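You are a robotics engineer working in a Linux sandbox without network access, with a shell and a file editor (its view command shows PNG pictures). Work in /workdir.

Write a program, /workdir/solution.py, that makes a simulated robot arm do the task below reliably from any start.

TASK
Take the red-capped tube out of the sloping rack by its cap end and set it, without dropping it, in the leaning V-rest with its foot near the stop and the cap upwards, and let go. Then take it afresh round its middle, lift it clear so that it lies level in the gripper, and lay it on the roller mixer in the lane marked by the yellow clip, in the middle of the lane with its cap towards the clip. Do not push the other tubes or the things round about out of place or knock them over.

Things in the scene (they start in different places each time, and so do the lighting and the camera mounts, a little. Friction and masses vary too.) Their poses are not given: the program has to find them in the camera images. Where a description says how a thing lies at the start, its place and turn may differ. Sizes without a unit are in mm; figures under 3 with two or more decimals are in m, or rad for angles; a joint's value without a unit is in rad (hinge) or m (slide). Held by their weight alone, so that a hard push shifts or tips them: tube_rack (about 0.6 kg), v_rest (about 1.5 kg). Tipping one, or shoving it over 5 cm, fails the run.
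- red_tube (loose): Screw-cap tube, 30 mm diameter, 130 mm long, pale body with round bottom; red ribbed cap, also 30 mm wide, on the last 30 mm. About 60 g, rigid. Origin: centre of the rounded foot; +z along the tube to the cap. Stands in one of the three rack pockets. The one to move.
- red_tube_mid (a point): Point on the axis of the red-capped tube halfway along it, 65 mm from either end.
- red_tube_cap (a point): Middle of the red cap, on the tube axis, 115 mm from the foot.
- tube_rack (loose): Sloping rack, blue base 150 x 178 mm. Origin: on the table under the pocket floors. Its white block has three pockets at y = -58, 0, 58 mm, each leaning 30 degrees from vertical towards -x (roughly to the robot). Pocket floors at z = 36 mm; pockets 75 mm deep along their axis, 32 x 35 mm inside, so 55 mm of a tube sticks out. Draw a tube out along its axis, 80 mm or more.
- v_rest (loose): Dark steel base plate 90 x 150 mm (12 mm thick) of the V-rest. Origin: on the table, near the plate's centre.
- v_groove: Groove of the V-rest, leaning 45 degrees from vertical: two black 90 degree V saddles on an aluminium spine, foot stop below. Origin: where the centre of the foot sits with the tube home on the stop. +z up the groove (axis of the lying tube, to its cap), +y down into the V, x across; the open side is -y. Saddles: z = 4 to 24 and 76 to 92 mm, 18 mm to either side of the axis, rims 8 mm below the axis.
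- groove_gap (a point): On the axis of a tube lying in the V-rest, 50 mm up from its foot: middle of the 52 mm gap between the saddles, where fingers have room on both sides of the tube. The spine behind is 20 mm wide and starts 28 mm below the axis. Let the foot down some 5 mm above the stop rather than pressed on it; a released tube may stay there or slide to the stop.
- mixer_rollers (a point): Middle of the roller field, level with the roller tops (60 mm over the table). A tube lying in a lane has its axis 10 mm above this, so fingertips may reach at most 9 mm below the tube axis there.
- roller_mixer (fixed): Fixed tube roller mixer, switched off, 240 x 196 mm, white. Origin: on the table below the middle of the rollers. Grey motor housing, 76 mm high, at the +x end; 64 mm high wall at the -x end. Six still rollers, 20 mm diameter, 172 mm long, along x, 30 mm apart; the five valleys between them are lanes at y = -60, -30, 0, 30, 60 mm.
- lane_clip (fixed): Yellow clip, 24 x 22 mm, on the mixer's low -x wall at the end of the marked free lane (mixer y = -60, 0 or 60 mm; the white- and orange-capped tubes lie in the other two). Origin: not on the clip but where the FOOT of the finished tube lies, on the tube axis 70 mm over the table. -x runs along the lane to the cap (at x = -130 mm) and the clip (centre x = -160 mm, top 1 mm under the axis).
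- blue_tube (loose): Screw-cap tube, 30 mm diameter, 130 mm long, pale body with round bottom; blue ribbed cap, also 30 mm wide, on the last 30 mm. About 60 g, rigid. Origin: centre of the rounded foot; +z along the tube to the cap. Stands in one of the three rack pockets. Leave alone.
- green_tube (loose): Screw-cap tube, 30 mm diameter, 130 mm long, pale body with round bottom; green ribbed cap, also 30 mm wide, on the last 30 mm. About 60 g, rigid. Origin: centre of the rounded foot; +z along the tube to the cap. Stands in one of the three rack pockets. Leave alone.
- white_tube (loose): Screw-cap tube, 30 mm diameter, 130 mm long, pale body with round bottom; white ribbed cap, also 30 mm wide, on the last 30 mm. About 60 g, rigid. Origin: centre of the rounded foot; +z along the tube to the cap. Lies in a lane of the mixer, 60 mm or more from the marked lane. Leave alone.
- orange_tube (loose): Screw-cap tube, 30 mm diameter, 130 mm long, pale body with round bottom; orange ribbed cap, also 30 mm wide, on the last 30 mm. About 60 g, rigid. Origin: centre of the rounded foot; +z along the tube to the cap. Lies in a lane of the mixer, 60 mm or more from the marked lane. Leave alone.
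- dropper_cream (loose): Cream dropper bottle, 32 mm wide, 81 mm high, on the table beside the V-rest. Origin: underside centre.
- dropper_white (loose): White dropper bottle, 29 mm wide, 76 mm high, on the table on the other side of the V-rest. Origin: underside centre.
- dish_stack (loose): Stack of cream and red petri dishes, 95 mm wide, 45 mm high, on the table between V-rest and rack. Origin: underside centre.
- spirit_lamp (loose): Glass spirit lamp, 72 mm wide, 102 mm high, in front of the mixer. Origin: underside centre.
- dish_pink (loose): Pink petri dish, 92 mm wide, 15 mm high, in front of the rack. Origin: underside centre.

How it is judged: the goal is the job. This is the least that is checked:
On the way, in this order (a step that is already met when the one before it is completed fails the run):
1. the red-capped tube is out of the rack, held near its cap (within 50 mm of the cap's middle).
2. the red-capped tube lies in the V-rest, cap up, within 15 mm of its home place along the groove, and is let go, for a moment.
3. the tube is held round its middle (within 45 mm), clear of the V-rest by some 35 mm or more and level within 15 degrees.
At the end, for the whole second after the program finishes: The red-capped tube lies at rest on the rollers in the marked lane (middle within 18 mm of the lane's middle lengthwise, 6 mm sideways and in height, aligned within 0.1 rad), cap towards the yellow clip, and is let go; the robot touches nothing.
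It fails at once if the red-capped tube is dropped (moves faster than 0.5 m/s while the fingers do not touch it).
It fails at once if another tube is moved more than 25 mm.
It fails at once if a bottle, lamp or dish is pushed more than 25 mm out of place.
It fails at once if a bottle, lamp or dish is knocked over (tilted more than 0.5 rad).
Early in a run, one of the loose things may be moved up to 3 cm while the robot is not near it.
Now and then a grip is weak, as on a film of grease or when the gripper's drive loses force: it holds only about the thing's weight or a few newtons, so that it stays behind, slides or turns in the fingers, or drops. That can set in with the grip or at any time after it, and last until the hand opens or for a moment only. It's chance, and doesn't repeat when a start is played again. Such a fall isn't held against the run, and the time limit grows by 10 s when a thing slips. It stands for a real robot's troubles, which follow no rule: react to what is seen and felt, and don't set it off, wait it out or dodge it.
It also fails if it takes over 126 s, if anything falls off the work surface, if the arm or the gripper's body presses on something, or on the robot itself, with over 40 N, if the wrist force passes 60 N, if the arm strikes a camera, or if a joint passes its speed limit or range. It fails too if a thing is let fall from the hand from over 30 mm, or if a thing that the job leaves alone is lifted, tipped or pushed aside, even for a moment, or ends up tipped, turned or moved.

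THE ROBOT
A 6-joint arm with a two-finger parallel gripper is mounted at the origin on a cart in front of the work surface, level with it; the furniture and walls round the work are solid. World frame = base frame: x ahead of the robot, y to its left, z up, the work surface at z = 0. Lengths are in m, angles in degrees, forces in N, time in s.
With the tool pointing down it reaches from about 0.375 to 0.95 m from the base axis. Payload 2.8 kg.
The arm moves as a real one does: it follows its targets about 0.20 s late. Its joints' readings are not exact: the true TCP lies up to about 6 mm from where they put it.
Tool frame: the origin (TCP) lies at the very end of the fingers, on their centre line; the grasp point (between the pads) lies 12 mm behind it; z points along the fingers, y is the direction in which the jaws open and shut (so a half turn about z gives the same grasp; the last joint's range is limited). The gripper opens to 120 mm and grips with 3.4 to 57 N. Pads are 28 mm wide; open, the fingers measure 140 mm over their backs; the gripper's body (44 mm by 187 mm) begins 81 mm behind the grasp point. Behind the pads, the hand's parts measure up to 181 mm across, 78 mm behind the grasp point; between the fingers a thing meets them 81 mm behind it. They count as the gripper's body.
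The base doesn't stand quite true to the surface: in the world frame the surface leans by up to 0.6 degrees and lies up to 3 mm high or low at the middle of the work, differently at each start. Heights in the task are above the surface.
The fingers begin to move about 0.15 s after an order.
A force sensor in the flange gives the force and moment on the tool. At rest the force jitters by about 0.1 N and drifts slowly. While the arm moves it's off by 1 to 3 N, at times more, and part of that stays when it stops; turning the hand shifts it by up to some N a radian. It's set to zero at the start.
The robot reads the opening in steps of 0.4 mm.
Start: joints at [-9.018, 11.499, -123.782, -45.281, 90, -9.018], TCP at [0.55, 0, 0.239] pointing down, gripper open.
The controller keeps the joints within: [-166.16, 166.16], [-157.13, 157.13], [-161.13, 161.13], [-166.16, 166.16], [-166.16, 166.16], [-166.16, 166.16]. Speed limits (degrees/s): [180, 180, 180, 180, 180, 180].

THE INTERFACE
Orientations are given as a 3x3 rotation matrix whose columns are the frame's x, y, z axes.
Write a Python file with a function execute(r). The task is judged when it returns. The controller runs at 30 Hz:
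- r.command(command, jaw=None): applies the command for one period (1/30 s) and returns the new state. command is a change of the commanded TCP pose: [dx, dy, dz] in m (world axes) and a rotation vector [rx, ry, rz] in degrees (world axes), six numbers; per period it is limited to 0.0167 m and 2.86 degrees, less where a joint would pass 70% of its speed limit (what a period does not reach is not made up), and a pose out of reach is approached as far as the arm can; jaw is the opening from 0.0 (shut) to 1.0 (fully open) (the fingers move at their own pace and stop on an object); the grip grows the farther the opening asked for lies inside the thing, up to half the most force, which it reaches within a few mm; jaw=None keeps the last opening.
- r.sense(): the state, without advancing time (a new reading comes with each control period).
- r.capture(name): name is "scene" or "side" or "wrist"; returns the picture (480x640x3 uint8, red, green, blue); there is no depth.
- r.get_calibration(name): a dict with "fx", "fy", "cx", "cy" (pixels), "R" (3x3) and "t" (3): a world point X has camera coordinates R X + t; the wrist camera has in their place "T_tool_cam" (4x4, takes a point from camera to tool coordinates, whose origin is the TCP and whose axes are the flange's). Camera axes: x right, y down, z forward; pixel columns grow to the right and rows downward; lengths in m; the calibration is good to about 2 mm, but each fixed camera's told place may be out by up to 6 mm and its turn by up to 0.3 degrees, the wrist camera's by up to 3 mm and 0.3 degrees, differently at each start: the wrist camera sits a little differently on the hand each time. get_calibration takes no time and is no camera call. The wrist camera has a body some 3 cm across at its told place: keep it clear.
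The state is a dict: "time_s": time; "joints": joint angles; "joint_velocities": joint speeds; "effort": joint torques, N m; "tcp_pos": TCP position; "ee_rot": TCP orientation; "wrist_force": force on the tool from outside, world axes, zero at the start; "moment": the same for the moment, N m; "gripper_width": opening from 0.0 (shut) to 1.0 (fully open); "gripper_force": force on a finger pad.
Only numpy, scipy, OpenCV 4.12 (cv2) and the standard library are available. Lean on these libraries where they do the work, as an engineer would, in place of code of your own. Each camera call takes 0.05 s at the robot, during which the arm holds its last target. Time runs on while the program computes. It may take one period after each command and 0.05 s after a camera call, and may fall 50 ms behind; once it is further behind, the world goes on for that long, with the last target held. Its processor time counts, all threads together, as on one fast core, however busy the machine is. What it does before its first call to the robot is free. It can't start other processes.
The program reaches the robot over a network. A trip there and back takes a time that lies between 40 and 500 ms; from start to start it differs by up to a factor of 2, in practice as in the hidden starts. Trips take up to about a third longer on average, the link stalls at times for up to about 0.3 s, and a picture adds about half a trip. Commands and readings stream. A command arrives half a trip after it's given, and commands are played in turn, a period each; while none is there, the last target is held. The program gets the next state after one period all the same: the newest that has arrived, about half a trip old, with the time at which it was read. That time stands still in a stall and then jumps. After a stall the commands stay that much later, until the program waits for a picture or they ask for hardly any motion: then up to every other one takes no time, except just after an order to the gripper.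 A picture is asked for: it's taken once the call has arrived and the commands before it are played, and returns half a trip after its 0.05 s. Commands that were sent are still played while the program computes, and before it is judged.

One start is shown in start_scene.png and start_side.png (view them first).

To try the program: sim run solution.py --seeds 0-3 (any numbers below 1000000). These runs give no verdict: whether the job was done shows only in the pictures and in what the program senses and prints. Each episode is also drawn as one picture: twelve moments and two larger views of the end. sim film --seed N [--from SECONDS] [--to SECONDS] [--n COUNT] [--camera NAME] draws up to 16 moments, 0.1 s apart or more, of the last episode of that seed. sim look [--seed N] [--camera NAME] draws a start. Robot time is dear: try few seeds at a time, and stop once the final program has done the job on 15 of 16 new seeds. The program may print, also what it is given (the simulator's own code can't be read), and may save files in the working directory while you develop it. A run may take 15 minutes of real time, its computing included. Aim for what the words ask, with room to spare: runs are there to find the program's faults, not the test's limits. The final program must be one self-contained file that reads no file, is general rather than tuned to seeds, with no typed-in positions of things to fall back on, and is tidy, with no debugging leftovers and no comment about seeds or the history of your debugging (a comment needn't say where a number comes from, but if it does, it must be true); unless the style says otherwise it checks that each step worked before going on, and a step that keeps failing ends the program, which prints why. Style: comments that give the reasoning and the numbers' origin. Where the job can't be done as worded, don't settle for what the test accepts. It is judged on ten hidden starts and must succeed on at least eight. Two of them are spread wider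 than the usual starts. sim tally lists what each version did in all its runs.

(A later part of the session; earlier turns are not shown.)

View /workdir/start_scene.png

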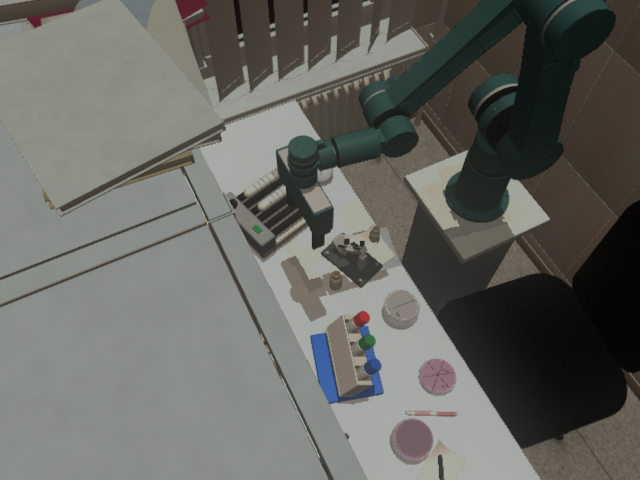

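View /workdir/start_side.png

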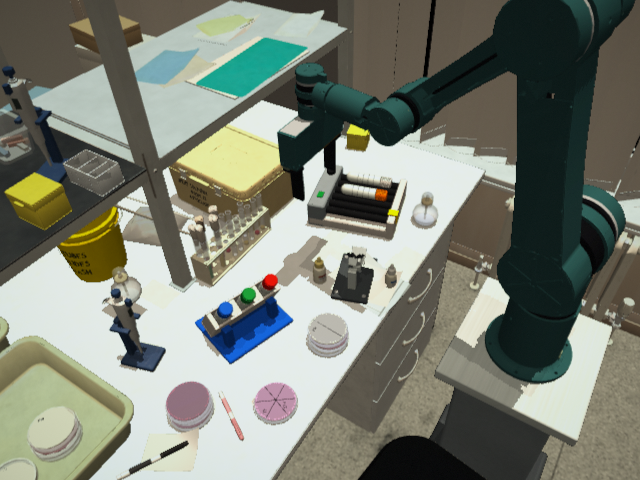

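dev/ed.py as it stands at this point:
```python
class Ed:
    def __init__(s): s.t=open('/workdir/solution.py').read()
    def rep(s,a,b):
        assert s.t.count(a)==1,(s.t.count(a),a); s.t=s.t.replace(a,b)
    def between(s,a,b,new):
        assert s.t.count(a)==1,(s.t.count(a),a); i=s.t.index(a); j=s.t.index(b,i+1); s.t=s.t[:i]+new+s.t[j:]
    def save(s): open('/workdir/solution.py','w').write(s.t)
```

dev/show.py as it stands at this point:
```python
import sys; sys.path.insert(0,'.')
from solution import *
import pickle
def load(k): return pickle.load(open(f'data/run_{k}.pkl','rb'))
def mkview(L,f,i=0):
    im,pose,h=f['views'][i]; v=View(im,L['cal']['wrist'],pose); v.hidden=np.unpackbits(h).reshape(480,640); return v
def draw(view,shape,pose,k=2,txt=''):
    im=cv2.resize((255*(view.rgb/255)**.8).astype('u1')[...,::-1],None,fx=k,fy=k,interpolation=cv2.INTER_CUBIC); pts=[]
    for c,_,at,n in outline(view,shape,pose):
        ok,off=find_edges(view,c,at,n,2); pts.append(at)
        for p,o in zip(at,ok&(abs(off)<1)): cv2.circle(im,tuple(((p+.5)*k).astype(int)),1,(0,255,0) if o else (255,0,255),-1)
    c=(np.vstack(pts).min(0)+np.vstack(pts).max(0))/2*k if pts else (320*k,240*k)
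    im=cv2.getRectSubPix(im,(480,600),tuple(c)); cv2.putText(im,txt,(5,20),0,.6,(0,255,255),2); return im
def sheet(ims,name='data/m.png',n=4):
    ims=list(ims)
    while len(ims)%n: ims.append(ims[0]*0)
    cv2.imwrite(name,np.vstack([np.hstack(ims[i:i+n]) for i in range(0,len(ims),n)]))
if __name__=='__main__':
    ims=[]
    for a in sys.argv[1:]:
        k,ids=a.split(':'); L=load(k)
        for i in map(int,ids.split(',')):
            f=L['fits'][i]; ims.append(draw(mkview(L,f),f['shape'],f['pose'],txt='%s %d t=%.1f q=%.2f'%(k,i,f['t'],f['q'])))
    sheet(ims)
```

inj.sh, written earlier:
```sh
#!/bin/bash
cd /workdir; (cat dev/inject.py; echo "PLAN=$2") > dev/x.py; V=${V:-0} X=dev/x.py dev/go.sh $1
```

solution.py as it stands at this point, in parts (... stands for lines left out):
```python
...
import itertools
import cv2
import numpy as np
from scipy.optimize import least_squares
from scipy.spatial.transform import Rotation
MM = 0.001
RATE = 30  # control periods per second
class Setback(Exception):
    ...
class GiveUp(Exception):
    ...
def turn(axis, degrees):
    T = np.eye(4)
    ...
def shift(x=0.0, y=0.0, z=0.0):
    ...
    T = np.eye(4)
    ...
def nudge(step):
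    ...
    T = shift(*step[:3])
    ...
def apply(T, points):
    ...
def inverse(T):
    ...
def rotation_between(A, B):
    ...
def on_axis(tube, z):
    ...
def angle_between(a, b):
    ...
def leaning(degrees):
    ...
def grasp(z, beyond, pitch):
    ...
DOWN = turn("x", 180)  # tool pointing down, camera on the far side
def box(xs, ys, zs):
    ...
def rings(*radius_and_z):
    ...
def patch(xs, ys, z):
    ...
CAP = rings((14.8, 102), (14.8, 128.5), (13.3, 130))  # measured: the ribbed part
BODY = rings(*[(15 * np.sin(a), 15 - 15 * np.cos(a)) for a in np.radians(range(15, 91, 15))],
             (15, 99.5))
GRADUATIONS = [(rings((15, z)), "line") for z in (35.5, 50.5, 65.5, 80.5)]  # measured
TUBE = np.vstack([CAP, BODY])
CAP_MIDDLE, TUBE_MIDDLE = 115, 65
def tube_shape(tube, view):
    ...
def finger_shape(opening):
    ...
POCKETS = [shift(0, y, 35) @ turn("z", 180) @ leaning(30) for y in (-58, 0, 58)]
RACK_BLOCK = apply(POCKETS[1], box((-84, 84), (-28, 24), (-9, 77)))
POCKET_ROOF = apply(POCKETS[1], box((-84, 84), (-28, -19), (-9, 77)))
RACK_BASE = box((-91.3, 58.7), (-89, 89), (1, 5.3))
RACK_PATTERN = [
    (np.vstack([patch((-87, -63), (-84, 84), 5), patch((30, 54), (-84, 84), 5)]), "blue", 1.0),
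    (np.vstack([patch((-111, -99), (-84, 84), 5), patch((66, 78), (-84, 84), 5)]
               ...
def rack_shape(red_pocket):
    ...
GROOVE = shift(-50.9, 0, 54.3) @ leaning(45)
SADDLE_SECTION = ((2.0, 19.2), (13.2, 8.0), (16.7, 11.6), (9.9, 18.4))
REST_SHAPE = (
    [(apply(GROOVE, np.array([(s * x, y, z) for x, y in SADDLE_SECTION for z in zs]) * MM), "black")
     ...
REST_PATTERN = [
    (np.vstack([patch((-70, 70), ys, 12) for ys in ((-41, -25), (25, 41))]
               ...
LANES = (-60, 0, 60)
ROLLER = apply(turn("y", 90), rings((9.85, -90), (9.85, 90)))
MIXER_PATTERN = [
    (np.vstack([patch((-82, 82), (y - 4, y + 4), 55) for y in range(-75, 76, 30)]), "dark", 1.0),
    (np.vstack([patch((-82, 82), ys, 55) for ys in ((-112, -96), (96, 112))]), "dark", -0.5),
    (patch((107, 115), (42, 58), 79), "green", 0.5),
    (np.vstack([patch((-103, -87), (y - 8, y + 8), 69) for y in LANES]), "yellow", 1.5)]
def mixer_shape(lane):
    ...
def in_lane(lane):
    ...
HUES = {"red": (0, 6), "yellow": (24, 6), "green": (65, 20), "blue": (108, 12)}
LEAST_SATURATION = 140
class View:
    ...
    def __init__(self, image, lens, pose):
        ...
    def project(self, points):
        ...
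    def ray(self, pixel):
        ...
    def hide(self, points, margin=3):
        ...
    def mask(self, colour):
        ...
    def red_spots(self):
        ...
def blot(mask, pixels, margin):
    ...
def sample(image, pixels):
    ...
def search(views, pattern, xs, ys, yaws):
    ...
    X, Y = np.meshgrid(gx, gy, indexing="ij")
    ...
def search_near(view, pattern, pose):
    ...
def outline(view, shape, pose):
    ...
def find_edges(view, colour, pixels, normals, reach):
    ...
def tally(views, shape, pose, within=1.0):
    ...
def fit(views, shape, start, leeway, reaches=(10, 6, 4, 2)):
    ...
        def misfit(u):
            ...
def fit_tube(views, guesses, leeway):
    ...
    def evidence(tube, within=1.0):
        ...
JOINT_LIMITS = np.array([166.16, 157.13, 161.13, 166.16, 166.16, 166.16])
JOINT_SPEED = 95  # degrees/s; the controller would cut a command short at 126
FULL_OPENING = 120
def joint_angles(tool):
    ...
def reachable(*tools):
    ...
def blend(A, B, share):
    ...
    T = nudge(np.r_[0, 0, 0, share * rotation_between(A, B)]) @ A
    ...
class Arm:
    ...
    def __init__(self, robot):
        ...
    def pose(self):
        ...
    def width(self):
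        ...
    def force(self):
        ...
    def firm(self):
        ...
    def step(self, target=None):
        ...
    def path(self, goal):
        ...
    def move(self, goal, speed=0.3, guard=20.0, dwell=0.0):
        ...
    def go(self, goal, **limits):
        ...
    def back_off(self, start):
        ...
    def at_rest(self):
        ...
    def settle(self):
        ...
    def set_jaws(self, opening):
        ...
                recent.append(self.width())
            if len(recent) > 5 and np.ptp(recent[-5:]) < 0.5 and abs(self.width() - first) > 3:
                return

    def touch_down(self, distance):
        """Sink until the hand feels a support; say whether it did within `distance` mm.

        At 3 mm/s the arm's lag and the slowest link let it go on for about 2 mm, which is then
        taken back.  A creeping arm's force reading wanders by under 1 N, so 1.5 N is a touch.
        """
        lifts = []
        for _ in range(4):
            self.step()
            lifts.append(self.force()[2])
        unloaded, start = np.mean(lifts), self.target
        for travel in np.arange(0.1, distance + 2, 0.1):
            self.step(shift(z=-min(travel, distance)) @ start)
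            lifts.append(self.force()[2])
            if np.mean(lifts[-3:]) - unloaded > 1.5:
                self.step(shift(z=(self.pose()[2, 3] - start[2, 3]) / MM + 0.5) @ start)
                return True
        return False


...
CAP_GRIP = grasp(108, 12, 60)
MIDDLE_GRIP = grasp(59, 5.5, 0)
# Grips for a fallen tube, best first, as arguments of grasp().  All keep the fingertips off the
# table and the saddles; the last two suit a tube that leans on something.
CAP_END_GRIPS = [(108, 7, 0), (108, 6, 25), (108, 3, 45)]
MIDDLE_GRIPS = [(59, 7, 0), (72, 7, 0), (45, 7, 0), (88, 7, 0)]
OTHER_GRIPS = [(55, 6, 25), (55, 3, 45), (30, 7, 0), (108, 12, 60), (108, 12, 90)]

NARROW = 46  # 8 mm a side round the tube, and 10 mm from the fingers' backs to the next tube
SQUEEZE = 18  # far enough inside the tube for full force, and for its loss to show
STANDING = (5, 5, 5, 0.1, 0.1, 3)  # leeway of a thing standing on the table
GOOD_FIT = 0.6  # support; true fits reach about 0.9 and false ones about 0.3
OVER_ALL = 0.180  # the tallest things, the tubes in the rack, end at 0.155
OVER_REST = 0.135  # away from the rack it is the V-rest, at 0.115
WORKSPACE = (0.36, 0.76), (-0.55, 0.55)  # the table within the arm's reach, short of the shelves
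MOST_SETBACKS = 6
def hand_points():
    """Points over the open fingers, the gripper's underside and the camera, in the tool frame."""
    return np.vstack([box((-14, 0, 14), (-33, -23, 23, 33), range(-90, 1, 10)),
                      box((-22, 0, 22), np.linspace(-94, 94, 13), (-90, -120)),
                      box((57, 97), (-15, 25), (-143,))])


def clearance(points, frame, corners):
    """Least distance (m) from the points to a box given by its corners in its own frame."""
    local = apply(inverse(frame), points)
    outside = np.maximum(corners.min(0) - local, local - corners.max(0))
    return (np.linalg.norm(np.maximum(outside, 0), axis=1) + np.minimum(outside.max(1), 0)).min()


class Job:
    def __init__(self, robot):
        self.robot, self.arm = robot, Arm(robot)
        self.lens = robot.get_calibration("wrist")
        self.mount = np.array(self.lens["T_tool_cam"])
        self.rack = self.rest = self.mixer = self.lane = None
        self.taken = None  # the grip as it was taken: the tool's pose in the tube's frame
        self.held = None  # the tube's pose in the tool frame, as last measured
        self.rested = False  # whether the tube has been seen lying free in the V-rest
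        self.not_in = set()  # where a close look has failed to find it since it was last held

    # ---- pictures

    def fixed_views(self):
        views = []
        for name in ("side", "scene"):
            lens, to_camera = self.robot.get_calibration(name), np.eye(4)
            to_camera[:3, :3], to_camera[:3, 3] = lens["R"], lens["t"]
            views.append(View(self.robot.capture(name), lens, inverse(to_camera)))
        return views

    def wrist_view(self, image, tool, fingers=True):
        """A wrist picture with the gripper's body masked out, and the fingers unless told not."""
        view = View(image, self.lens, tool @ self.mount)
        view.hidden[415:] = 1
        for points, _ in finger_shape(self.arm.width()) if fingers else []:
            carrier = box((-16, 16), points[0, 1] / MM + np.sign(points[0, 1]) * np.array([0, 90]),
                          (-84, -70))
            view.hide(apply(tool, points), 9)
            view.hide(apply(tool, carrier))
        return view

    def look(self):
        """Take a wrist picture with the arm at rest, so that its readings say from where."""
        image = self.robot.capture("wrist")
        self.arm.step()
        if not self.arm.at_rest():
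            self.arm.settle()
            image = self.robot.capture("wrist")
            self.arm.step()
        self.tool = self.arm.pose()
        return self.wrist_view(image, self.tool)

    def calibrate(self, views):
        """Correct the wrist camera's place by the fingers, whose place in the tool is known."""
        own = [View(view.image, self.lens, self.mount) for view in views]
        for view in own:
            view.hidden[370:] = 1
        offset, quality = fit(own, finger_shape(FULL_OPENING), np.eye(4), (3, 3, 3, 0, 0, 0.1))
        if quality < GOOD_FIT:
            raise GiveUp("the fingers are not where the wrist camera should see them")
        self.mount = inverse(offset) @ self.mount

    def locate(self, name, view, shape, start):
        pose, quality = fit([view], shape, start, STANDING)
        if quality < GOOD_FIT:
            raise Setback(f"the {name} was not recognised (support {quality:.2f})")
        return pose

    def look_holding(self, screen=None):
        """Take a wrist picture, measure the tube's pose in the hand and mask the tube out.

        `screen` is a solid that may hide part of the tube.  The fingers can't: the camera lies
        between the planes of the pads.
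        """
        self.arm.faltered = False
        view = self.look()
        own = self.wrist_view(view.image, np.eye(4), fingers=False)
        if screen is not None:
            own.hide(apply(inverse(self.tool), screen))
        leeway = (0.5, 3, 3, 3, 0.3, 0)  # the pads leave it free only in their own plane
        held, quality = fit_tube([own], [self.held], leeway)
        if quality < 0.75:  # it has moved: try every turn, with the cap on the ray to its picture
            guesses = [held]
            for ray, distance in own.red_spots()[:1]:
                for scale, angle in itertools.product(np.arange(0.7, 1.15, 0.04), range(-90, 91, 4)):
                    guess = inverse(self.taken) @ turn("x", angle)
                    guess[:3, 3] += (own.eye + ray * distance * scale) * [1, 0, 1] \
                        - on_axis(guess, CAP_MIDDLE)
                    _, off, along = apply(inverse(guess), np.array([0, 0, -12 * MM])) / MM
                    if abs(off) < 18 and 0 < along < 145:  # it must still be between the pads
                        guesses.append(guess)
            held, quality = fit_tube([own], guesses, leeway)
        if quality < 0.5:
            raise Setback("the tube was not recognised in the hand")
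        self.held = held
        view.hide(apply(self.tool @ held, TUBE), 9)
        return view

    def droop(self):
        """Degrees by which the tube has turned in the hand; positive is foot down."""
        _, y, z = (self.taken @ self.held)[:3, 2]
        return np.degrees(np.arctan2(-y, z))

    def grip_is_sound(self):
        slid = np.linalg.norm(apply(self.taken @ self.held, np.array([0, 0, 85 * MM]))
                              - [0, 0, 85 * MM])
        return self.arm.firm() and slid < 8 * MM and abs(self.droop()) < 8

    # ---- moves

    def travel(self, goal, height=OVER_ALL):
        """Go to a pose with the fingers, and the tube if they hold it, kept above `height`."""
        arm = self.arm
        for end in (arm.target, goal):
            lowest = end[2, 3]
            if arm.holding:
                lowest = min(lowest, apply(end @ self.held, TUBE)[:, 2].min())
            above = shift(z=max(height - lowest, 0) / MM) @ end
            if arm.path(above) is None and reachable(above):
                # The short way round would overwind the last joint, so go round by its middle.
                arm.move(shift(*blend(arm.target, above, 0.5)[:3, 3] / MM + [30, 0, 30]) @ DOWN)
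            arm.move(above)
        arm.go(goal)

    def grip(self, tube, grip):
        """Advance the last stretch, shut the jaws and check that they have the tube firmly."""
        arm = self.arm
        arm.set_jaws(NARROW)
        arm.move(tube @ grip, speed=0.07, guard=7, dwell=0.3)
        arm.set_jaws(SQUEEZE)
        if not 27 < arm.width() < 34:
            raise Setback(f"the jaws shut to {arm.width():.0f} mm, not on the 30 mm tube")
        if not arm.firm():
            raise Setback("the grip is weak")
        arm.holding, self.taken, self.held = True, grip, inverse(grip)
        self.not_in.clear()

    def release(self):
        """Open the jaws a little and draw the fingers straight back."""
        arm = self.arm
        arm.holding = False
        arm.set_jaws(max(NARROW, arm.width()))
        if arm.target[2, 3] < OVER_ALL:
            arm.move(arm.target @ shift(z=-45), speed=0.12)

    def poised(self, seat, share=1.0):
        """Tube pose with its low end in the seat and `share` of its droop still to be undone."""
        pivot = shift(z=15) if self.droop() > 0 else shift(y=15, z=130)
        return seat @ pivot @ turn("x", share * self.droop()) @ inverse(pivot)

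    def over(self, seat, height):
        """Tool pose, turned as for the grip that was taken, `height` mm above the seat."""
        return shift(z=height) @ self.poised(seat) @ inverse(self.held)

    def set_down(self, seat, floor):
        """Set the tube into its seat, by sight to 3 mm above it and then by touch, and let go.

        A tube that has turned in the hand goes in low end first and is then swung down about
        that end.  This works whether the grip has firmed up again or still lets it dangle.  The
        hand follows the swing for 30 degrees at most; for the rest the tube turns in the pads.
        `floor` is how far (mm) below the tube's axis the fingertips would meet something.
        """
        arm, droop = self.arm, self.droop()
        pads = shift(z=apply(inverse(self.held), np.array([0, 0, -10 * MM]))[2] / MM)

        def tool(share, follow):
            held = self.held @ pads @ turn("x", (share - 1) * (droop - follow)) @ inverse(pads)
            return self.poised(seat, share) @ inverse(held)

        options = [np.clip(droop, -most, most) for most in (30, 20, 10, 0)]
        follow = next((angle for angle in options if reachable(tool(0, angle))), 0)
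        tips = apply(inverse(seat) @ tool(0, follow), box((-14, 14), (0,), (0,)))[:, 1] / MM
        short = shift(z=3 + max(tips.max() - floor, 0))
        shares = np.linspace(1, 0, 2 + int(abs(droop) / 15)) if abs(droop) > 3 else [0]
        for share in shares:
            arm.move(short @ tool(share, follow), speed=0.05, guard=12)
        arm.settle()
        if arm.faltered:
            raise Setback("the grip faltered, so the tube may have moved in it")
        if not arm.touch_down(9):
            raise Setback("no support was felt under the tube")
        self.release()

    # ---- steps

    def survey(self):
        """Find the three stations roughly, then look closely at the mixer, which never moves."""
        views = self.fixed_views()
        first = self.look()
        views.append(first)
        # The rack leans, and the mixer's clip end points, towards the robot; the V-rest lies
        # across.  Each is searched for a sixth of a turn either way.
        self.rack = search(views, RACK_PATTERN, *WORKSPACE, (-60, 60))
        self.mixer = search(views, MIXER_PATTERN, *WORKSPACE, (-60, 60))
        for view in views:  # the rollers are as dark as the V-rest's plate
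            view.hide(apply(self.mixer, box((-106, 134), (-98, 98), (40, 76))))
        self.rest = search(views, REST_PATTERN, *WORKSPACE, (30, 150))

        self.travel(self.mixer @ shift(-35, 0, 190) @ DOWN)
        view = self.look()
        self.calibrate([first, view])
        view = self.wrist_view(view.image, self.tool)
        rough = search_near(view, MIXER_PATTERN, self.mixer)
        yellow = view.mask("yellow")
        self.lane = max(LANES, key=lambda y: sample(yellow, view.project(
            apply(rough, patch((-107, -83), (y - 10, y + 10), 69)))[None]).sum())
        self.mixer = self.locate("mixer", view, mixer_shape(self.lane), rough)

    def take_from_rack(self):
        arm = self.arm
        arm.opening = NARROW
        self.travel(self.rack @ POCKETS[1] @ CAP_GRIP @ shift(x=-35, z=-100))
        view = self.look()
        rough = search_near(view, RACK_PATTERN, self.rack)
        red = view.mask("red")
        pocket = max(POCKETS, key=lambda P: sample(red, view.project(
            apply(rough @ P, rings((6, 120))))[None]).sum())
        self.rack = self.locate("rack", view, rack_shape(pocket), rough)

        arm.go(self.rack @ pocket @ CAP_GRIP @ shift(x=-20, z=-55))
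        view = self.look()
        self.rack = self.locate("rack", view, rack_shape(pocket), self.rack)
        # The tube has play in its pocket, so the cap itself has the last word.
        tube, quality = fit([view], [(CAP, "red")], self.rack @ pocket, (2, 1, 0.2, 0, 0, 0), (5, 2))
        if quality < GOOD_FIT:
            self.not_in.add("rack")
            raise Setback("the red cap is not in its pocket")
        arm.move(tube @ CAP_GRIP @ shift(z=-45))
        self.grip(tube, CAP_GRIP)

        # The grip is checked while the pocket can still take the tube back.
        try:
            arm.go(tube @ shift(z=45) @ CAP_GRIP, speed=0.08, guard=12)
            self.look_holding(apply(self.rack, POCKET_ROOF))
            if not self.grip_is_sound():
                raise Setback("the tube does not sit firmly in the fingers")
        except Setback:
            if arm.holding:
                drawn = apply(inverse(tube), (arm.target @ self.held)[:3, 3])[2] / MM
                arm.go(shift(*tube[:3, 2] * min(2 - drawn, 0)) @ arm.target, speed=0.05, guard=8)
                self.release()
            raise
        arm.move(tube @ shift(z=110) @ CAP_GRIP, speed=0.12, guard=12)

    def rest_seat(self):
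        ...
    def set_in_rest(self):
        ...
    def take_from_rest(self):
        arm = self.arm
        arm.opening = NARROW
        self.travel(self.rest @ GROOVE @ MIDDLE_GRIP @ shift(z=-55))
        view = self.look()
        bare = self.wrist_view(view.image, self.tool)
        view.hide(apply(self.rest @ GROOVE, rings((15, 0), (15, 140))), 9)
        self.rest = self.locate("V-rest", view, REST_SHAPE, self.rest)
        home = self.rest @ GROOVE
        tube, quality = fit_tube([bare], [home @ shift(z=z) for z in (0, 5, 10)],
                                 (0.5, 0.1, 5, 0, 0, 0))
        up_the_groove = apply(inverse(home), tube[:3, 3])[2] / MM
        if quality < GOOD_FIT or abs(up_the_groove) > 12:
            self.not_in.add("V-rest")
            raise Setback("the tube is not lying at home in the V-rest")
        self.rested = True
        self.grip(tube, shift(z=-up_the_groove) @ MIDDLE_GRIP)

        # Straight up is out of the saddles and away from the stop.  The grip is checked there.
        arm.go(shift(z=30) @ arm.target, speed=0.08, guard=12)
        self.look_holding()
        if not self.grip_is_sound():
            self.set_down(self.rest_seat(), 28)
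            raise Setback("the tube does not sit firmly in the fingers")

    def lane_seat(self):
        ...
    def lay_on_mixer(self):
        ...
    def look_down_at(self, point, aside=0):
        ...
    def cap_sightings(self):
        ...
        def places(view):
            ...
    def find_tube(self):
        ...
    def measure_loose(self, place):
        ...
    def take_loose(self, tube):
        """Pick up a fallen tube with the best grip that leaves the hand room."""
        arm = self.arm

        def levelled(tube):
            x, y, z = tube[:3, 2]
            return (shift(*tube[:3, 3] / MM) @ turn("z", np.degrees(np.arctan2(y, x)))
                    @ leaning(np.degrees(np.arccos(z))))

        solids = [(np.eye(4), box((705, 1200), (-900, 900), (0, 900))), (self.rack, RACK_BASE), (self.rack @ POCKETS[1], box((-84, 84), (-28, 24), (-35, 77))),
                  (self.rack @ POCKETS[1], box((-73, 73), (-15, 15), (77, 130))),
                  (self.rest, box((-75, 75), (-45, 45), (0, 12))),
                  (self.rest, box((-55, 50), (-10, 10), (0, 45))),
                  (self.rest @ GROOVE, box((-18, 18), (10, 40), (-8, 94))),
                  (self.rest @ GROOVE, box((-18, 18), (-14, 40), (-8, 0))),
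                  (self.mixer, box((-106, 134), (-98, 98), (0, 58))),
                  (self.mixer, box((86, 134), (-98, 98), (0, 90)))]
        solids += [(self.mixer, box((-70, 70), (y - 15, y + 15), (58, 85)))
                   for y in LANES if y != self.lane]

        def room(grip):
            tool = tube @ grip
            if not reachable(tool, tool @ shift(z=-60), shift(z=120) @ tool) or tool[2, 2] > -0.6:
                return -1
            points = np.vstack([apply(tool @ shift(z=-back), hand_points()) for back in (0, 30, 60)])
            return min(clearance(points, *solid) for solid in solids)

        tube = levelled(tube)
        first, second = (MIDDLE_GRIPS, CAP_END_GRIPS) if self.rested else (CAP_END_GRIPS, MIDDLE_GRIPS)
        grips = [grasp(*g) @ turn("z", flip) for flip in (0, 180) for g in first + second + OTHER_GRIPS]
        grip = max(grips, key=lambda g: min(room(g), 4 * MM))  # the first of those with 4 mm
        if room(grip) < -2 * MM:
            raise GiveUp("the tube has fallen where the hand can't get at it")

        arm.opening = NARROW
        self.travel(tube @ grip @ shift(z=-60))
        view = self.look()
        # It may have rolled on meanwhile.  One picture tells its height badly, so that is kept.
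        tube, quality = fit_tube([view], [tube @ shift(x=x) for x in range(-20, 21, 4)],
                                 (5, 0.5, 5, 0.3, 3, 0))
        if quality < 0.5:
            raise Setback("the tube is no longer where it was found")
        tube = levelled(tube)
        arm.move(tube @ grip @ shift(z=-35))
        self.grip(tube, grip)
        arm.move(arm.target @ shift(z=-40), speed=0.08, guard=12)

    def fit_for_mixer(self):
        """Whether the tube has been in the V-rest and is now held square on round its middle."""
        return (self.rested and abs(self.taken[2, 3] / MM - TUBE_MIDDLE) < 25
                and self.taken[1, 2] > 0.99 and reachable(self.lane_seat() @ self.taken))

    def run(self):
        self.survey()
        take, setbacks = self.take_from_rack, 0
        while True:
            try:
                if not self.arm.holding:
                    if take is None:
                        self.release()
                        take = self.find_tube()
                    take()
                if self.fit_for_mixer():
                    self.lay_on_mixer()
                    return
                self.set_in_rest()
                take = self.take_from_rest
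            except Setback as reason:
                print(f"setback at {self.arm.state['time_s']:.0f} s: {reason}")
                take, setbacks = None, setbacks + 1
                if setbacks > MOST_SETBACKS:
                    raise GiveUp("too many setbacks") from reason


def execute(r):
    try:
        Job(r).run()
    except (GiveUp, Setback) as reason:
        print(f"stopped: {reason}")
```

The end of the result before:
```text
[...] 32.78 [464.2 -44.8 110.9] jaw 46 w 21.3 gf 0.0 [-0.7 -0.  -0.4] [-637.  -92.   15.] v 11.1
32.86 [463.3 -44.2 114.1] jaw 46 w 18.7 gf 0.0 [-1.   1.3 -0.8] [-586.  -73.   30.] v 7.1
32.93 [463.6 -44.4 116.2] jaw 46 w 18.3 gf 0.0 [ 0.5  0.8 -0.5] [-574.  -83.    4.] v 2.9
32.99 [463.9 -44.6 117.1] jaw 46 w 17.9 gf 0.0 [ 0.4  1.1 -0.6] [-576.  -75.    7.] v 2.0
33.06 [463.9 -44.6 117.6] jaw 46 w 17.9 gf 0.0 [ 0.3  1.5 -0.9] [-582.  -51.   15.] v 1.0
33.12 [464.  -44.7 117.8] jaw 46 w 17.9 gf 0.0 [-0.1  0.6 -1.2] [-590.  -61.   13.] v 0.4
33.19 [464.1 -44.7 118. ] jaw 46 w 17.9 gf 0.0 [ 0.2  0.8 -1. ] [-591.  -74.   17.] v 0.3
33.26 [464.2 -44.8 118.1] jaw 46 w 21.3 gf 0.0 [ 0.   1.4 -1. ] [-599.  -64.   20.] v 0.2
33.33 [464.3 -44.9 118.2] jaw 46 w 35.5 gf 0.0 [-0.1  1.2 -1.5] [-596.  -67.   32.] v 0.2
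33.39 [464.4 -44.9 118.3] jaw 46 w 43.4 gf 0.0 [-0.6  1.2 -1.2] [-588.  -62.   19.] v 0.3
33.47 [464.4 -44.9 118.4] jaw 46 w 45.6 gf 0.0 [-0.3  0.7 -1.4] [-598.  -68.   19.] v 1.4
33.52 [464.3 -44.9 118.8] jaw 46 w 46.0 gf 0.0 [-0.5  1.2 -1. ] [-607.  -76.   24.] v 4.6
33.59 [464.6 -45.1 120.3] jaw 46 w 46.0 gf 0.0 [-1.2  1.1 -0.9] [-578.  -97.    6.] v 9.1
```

```bash
cd /workdir; python3 - <<'E'
import sys; sys.path.insert(0,'dev')
from ed import Ed
e=Ed()
e.between("        At 3 mm/s the arm's lag",'        """\n        lifts','''        At 2 mm/s the arm's lag and the slowest link let it go on for about 1.5 mm, which is then
        taken back.  A creeping arm's force reading wanders by about 1 N, so 1.5 N is a touch.
''')
e.rep("for travel in np.arange(0.1, distance + 2, 0.1):","for travel in np.arange(0, distance + 1.5, 2 / RATE):")
e.rep("/ MM + 0.5) @ start)","/ MM + 0.8) @ start)")
e.between("    def set_down(self","    # ---- steps",'''    def swing_in(self, seat, floor):
        """Bring the tube by sight to 3 mm above its seat.

        A tube that has turned in the hand goes in low end first and is then swung down about
        that end.  This works whether the grip has firmed up again or still lets it dangle.  The
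        hand follows the swing for 30 degrees at most; for the rest the tube turns in the pads.
        `floor` is how far (mm) below the tube's axis the fingertips would meet something.
        """
        droop = self.droop()
        pads = shift(z=apply(inverse(self.held), np.array([0, 0, -10 * MM]))[2] / MM)

        def tool(share, follow):
            held = self.held @ pads @ turn("x", (share - 1) * (droop - follow)) @ inverse(pads)
            return self.poised(seat, share) @ inverse(held)

        options = [np.clip(droop, -most, most) for most in (30, 20, 10)]
        follow = next((angle for angle in options if reachable(tool(0, angle))), 0)
        tips = apply(inverse(seat) @ tool(0, follow), box((-14, 14), (0,), (0,)))[:, 1] / MM
        short = shift(z=3 + max(tips.max() - floor, 0))
        for share in np.linspace(1, 0, 2 + int(abs(droop) / 15)) if abs(droop) > 3 else [0]:
            self.arm.move(short @ tool(share, follow), speed=0.05, guard=12)
        self.arm.settle()

    def set_down(self, seat, floor):
        """Set the tube into its seat, the last millimetres by touch, and let go."""
        self.swing_in(seat, floor)
        if self.arm.faltered:  # the tube may have moved in the hand since it was measured
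            self.look_holding()
            self.swing_in(seat, floor)
        if not self.arm.touch_down(8):
            # A weak grip passes on no force: the fingers just slide over the seated tube.
            self.look_holding()
            gap = on_axis(self.tool @ self.held, TUBE_MIDDLE) - on_axis(seat, TUBE_MIDDLE)
            if abs(gap @ seat[:3, 1]) > 3.5 * MM:
                raise Setback("no support was felt or seen under the tube")
        self.release()

''')
e.between("    def survey(self)","        rough = search_near(view, MIXER",'''    def survey(self):
        """Find roughly those stations that are not known: all at first, later one that was lost."""
        views = self.fixed_views() + [self.look()]
        # The rack leans, and the mixer's clip end points, roughly towards the robot, and the
        # V-rest lies across; the arm could not serve them turned further than this.
        if "rack" in self.unknown:
            self.rack = search(views, RACK_PATTERN, *WORKSPACE, (-75, 75))
        if "mixer" in self.unknown:
            self.mixer = search(views, MIXER_PATTERN, *WORKSPACE, (-60, 60))
        if "V-rest" in self.unknown:
            for view in views:  # the rollers are as dark as the V-rest's plate
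                view.hide(apply(self.mixer, box((-106, 134), (-98, 98), (40, 76))))
            self.rest = search(views, REST_PATTERN, *WORKSPACE, (30, 150))
        self.unknown.clear()
        return views[-1]

    def study_mixer(self, first):
        """Read the lane now: the mixer never moves, and a tube in the hand would hide the clip."""
        self.travel(self.mixer @ shift(-35, 0, 190) @ DOWN)
        view = self.look()
        self.calibrate([first, view])
        view = self.wrist_view(view.image, self.tool)
''')
e.between("        self.lane = max(LANES","    def take_from_rack",'''        lane = max(LANES, key=lambda y: sample(yellow, view.project(
            apply(rough, patch((-107, -83), (y - 10, y + 10), 69)))[None]).sum())
        self.mixer = self.locate("mixer", view, mixer_shape(lane), rough)
        self.lane = lane

''')
e.rep('''        if quality < GOOD_FIT:
            raise Setback(f"the {name}''','''        if quality < GOOD_FIT:
            self.unknown.add(name)
            raise Setback(f"the {name}''')
e.rep('''        self.taken = None''','''        self.unknown = {"rack", "V-rest", "mixer"}
        self.tool = None  # the tool's pose at the last wrist picture
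        self.taken = None''')
e.rep('''        # The grip is checked while the pocket can still take the tube back.
        try:
            arm.go(tube @ shift(z=45) @ CAP_GRIP''','''        # The tube is lifted off the pocket's wall first, so as not to drag the light rack, and the
        # grip is checked while the pocket can still take the tube back.
        try:
            arm.move(tube @ shift(y=-2, z=3) @ CAP_GRIP, speed=0.02, guard=12)
            arm.go(tube @ shift(y=-2, z=45) @ CAP_GRIP''')
e.rep("arm.move(tube @ shift(z=110) @ CAP_GRIP","arm.move(tube @ shift(y=-2, z=110) @ CAP_GRIP")
e.between("    def run(self)","def execute",'''    def run(self):
        first = self.survey()
        take, setbacks = self.take_from_rack, 0
        while True:
            try:
                if self.unknown:
                    self.survey()
                if self.lane is None:
                    self.study_mixer(first)
                if not self.arm.holding:
                    if take is None:
                        self.release()
                        take = self.find_tube()
                    take()
                if self.fit_for_mixer():
                    self.lay_on_mixer()
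                    return
                self.set_in_rest()
                take = self.take_from_rest
            except Setback as reason:
                print(f"setback at {self.arm.state['time_s']:.0f} s: {reason}")
                take, setbacks = None, setbacks + 1
                if setbacks > MOST_SETBACKS:
                    raise GiveUp(f"{setbacks} setbacks, the last being that {reason}") from reason


''')
e.rep("except (GiveUp, Setback) as reason","except GiveUp as reason")
e.rep('''    def grip(self, tube, grip):''','''    def grip(self, tube, grip, opening=NARROW):''')
e.rep("        arm.set_jaws(NARROW)\n","        arm.set_jaws(opening)\n")
e.rep("SQUEEZE = 18","TIGHT = 38  # for a fallen tube, which tends to roll up against something\nSQUEEZE = 18")
e.rep("(-33, -23, 23, 33), range(-90, 1, 10))","np.r_[-10, 0, TIGHT, TIGHT + 10] - TIGHT / 2,\n                          range(-90, 1, 10))")
e.rep('''        self.grip(tube, grip)
''','''        self.grip(tube, grip, TIGHT)
''')
e.rep('''        arm.opening = NARROW
        self.travel(tube @ grip @ shift(z=-60))''','''        arm.opening = TIGHT
        self.travel(tube @ grip @ shift(z=-60))''')
e.save()
E
cat >> dev/inject.py <<'E'
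_sv = Job.study_mixer
def _sv2(s, f):
    _sv(s, f); s.rest = shift(22, -21) @ s.rest; s.rack = shift(-20, 23) @ s.rack
Job.study_mixer = _sv2
E
dev/inj.sh 20 "('set_in_rest',3.3,0.4,36)"; dev/inj.sh 21 "('set_in_rest',1.0,15,29.9)"; dev/inj.sh 22 "('lay_on_mixer',2.6,0.4,36)"
```

```text
seed 20: ran (55.36 s, 0.92 s of it while the program computed)
  peaks (forces smoothed over 0.04 s; joint_speed as a share of its limit): {'wrist_N': 2.01, 'joint_speed': 0.43}
  printed:
        5.7 mixer q=0.99 [ 527.9 -313.     0.3] yaw 4 d [-2.2 -0.8  0.3]
        9.8 rack q=0.92 [556.9 262.7  -4.7] yaw 18 d [ 3.9  2.6 -4.7]
       11.3 rack q=0.92 [557.2 262.2  -3.7] yaw 18 d [ 0.2 -0.6  1. ]
       15.6 held droop 0.9 off [ 0.1 -0.7  1.3] gf 28
      INJECT 19.75
    setback at 21 s: the tube slipped out of the fingers
       39.0 held droop 6.7 off [ 0.1  1.1 -0.3] gf 28
    setback at 39 s: the V-rest was not recognised (support 0.11)
       42.2 held droop 6.9 off [ 0.1  1.  -0.2] gf 28
    setback at 42 s: the V-rest was not recognised (support 0.15)
       45.3 held droop 6.9 off [ 0.1  1.  -0.2] gf 28
    setback at 45 s: the V-rest was not recognised (support 0.15)
       48.1 held droop 6.9 off [ 0.1  1.  -0.2] gf 29
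    setback at 48 s: the V-rest was not recognised (support 0.16)
       51.0 held droop 6.8 off [ 0.1  1.  -0.2] gf 28
    setback at 51 s: the V-rest was not recognised (support 0.17)
       53.9 held droop 6.8 off [ 0.1  1.  -0.2] gf 29
    setback at 54 s: the V-rest was not recognised (support 0.18)
    stopped: 7 setbacks, the last being that the V-rest was not recognised (support 0.18)
      key 464711 fingers [ 0.4 -1.  -0.7] pics 33 weak at [21, 33]
seed 20 drawn, picture: /workdir/pics/film_25_20.png
1 run
seed 21: ran (46.28 s, 0.8 s of it while the program computed)
  peaks (forces smoothed over 0.04 s; joint_speed as a share of its limit): {'wrist_N': 11.63, 'joint_speed': 0.37}
  printed:
        4.1 mixer q=0.96 [ 528.9 -323.7   -0.2] yaw -2 d [-1.1  0.3 -0.2]
        8.8 rack q=0.89 [630.2 307.   -6.6] yaw -25 d [ 0.2  0.1 -6.6]
       10.5 rack q=0.82 [629.3 307.8  -5.5] yaw -25 d [-1.2  0.4  1.1]
       14.9 held droop 1.0 off [ 0.1 -1.4  2.7] gf 28
      INJECT 16.8
       18.8 held droop 24.7 off [0.1 1.9 4.8] gf 1
       18.8 V-rest q=0.85 [560.6 115.6  -0.9] yaw 111 d [ 0.4 -0.8 -0.9]
       21.6 held droop 24.6 off [0.1 2.4 4.5] gf 1
       21.6 V-rest q=1.00 [559.8 115.6  -1.6] yaw 111 d [ 0.2  0.7 -0.7]
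       25.5 touch True made 0.6
       30.3 V-rest q=0.96 [559.8 117.7  -3.6] yaw 111 d [ 2.  -0.7 -2. ]
       34.1 held droop -0.4 off [ 0.2 -1.5  0.2] gf 28
       38.7 held droop -0.2 off [ 0.2 -1.6  0.3] gf 28
       38.7 mixer q=0.95 [ 529.  -322.8   -1.1] yaw -2 d [ 0.1  0.9 -0.9]
       42.0 touch True made 1.3
    done: the tube lies +0.1 mm along and -0.5 mm across from the middle of the marked lane
      key 442662 fingers [ 1.2 -0.9 -0.5] pics 13 weak at []
seed 21 drawn, picture: /workdir/pics/film_26_21.png
1 run
seed 22: ran (46.81 s, 1.72 s of it while the program computed)
  peaks (forces smoothed over 0.04 s; joint_speed as a share of its limit): {'wrist_N': 2.74, 'joint_speed': 0.39}
  printed:
        6.0 mixer q=1.00 [ 518.6 -220.2   -3.7] yaw -11 d [ 0.6 -0.1 -3.7]
        9.6 rack q=0.88 [577.5 201.2  -7.3] yaw -13 d [ 0.  -1.9 -7.3]
       11.3 rack q=0.87 [576.9 201.   -6.1] yaw -13 d [-0.6 -0.3  1.2]
       15.8 held droop 1.0 off [ 0.2 -1.1  2.6] gf 28
       20.5 held droop 0.9 off [ 0.2 -1.1  2.5] gf 28
       20.5 V-rest q=0.85 [453.1  21.   -3.2] yaw 77 d [ 2.2 -0.6 -3.2]
       23.0 held droop 0.9 off [ 0.2 -1.1  2.6] gf 28
       23.0 V-rest q=0.75 [452.5  21.   -3.7] yaw 77 d [-0.2  0.6 -0.4]
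       25.9 touch True made 1.2
       30.3 V-rest q=0.92 [452.5  24.5  -4.4] yaw 77 d [ 3.4  0.8 -0.7]
       34.3 held droop -0.1 off [ 0.2 -1.7  0.6] gf 28
      INJECT 36.8833
    setback at 38 s: the tube slipped out of the fingers
    stopped: the tube has fallen where the hand can't get at it
      key 456336 fingers [-0.9 -0.6  1.3] pics 15 weak at [38]
seed 22 drawn, picture: /workdir/pics/film_27_22.png
1 run
```

View /workdir/pics/film_25_20.png

View /workdir/pics/film_27_22.png

```bash
cd /workdir; python3 - <<'E'
import sys; sys.path.insert(0,'dev')
from show import *
np.set_printoptions(precision=0,suppress=True)
for k in('464711','456336'):
  L=load(k)
  for i,f in enumerate(L['fits'][:32]): print(k,i,'%.1f %d %.2f'%(f['t'],len(f['shape']),f['q']),f['start'][:3,3]*1e3,f['pose'][:3,3]*1e3,f['pose'][:3,2]*100)
E
```

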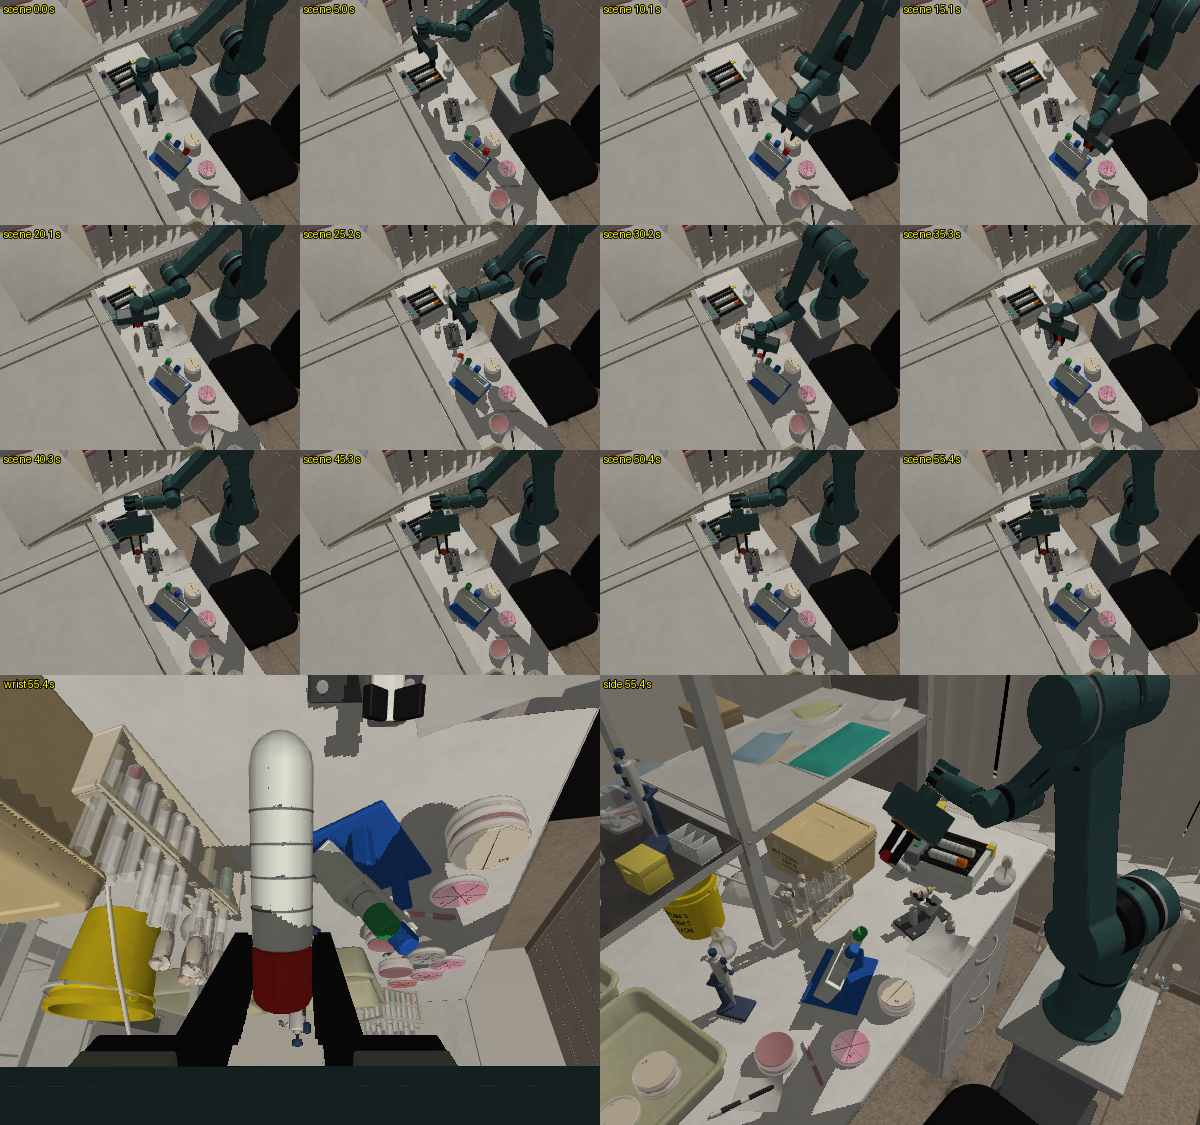

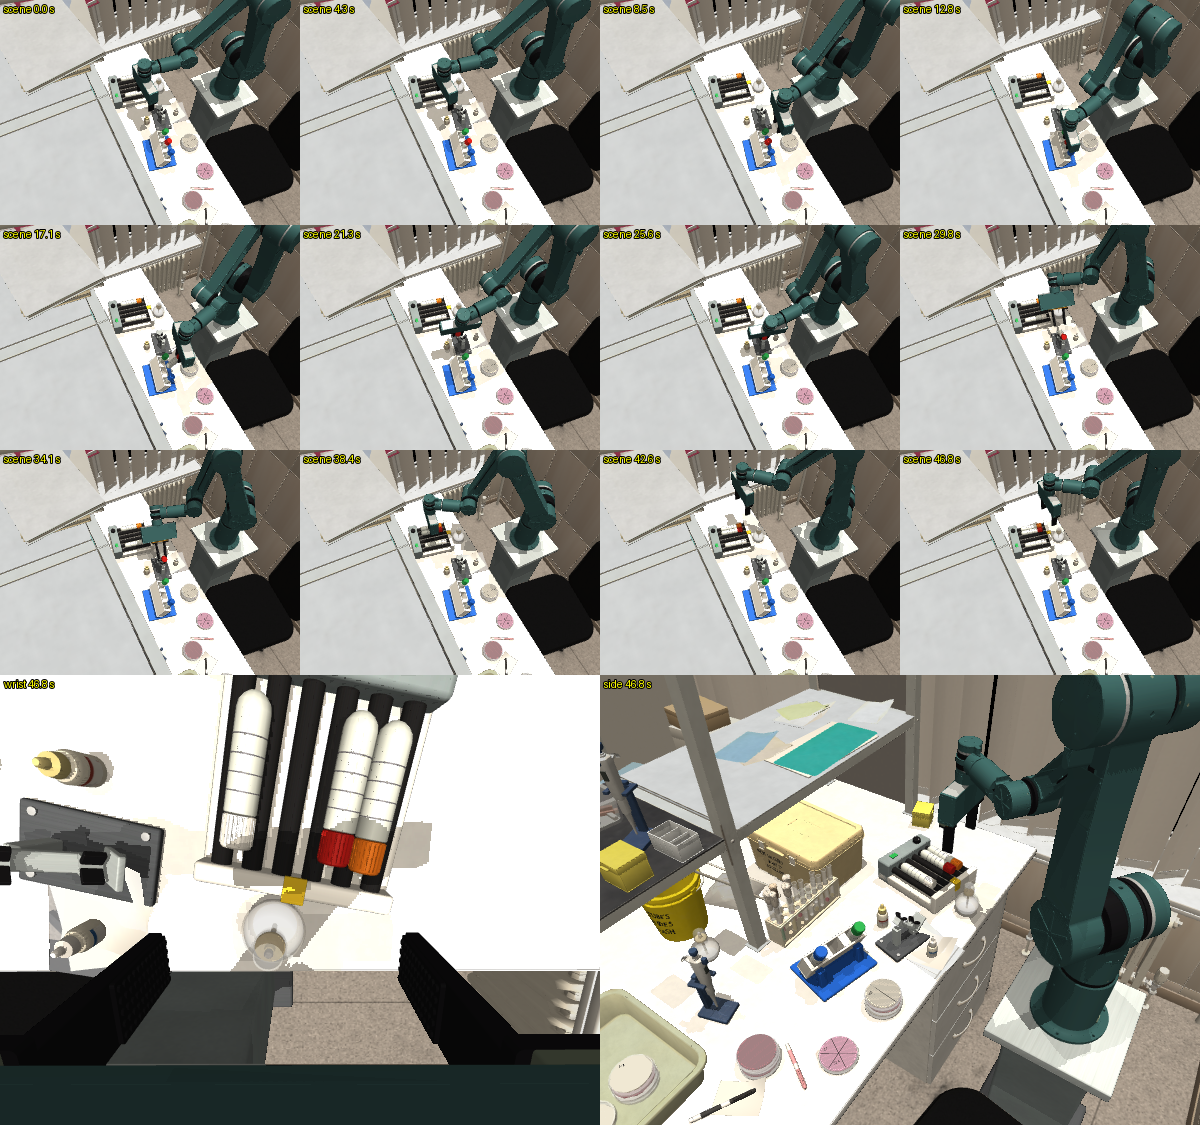

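```text
464711 0 5.7 2 0.95 [0. 0. 0.] [ 0. -1. -1.] [  0.   0. 100.]
464711 1 5.7 12 0.99 [ 530. -312.    0.] [ 528. -313.    0.] [  0.  -0. 100.]
464711 2 9.8 8 0.92 [554. 259.   0.] [557. 263.  -5.] [ -0.   0. 100.]
464711 3 11.3 8 0.92 [557. 263.  -5.] [557. 262.  -4.] [ -0.   0. 100.]
464711 4 11.3 1 0.85 [539. 317.  31.] [539. 318.  31.] [-48. -15.  87.]
464711 5 15.6 6 0.93 [54.  0. 82.] [53.  0. 81.] [-49.  -0. -87.]
464711 6 27.4 6 0.80 [592. 178.  21.] [595. 174.  16.] [-75. -67.  -3.]
464711 7 27.4 6 0.84 [590. 177.   1.] [595. 174.  11.] [-74. -67.   3.]
464711 8 27.4 6 0.84 [598. 171.  21.] [595. 174.  13.] [-75. -67.   2.]
464711 9 27.4 6 0.83 [597. 170.   1.] [595. 174.  11.] [-74. -67.   3.]
464711 10 27.4 6 0.70 [590. 177.  41.] [595. 174.  33.] [-73. -66. -16.]
464711 11 27.4 6 0.79 [597. 170.  41.] [596. 174.  22.] [-75. -66.  -9.]
464711 12 27.4 6 0.64 [583. 183.   1.] [590. 178.   9.] [-70. -71.   4.]
464711 13 27.4 6 0.58 [584. 185.  21.] [589. 180.  12.] [-70. -72.   2.]
464711 14 30.6 6 0.89 [595. 174.  11.] [595. 173.  11.] [-74. -67.   2.]
464711 15 30.6 6 0.51 [592. 177.  11.] [593. 176.  11.] [-76. -65.   3.]
464711 16 30.6 6 0.89 [598. 171.  11.] [595. 173.  11.] [-74. -67.   2.]
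464711 17 30.6 6 0.50 [590. 180.  11.] [592. 176.  11.] [-76. -65.   3.]
464711 18 30.6 6 0.26 [600. 168.  11.] [599. 169.  11.] [-75. -66.   3.]
464711 19 30.6 6 0.20 [603. 165.  11.] [601. 166.  11.] [-74. -67.   3.]
464711 20 30.6 6 0.21 [587. 183.  11.] [586. 183.  11.] [-73. -68.   3.]
464711 21 30.6 6 0.16 [606. 162.  11.] [604. 163.  11.] [-73. -68.   3.]
464711 22 39.0 6 0.89 [108.   0.  -7.] [108.   0.   7.] [-99.  -0. -12.]
464711 23 39.0 11 0.11 [488. -17.   0.] [483. -20.  -4.] [ -0.  -0. 100.]
464711 24 42.2 6 0.91 [108.   0.   7.] [108.   0.   7.] [-99.  -0. -12.]
464711 25 42.2 11 0.15 [466. -20.   0.] [466. -23.   3.] [ -0.  -0. 100.]
464711 26 45.3 6 0.91 [108.   0.   7.] [108.   0.   7.] [-99.  -0. -12.]
464711 27 45.3 11 0.15 [462. -20.   0.] [465. -24.   1.] [ -0.   0. 100.]
464711 28 48.1 6 0.91 [108.   0.   7.] [108.   0.   7.] [-99.  -0. -12.]
464711 29 48.1 11 0.16 [462. -20.   0.] [465. -23.   0.] [ -0.   0. 100.]
464711 30 51.0 6 0.91 [108.   0.   7.] [108.   0.   7.] [-99.  -0. -12.]
464711 31 51.0 11 0.17 [462. -20.   0.] [465. -22.  -1.] [  0.   0. 100.]
456336 0 6.0 2 0.93 [0. 0. 0.] [-1. -1.  1.] [  0.   0. 100.]
456336 1 6.0 12 1.00 [ 518. -220.    0.] [ 519. -220.   -4.] [  0.   0. 100.]
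456336 2 9.6 8 0.88 [578. 203.   0.] [578. 201.  -7.] [ -0.   0. 100.]
456336 3 11.3 8 0.87 [578. 201.  -7.] [577. 201.  -6.] [ -0.   0. 100.]
456336 4 11.3 1 0.82 [577. 201.  29.] [577. 201.  29.] [-49.  11.  87.]
456336 5 15.8 6 0.91 [54.  0. 82.] [52.  0. 80.] [-49.  -0. -87.]
456336 6 20.5 6 0.96 [52.  0. 80.] [52.  0. 80.] [-49.  -0. -87.]
456336 7 20.5 11 0.85 [452.  19.   0.] [453.  21.  -3.] [  0.   0. 100.]
456336 8 23.0 6 0.91 [52.  0. 80.] [52.  0. 80.] [-49.  -1. -87.]
456336 9 23.0 11 0.75 [453.  21.  -3.] [452.  21.  -4.] [  0.   0. 100.]
456336 10 30.3 11 0.92 [452.  21.  -4.] [452.  25.  -4.] [  0.   0. 100.]
456336 11 30.3 6 0.89 [441. -25.  50.] [442. -24.  51.] [16. 69. 71.]
456336 12 30.3 6 0.89 [442. -22.  54.] [442. -24.  51.] [16. 69. 71.]
456336 13 30.3 6 0.43 [443. -18.  57.] [444. -18.  58.] [16. 69. 71.]
456336 14 34.3 6 0.83 [58.  0. -6.] [57. -0. -7.] [-100.   -0.    0.]
456336 15 44.2 6 0.93 [ 580. -259.   69.] [ 580. -261.   65.] [-98.  19.   0.]
456336 16 44.2 6 0.92 [ 578. -259.   49.] [ 580. -261.   65.] [-98.  19.   1.]
456336 17 44.2 6 0.49 [ 581. -249.   69.] [ 582. -249.   68.] [-100.    9.   -2.]
456336 18 44.2 6 0.86 [ 577. -269.   69.] [ 580. -262.   66.] [-98.  19.  -1.]
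456336 19 44.2 6 0.44 [ 579. -249.   49.] [ 580. -250.   51.] [-99.   9.  14.]
456336 20 44.2 6 0.91 [ 576. -269.   49.] [ 580. -261.   65.] [-98.  19.   1.]
456336 21 44.2 6 0.39 [ 486. -128.   89.] [ 486. -127.   82.] [-18. -96. -19.]
456336 22 44.2 6 0.36 [ 581. -239.   69.] [ 582. -240.   65.] [-100.    2.    1.]
```

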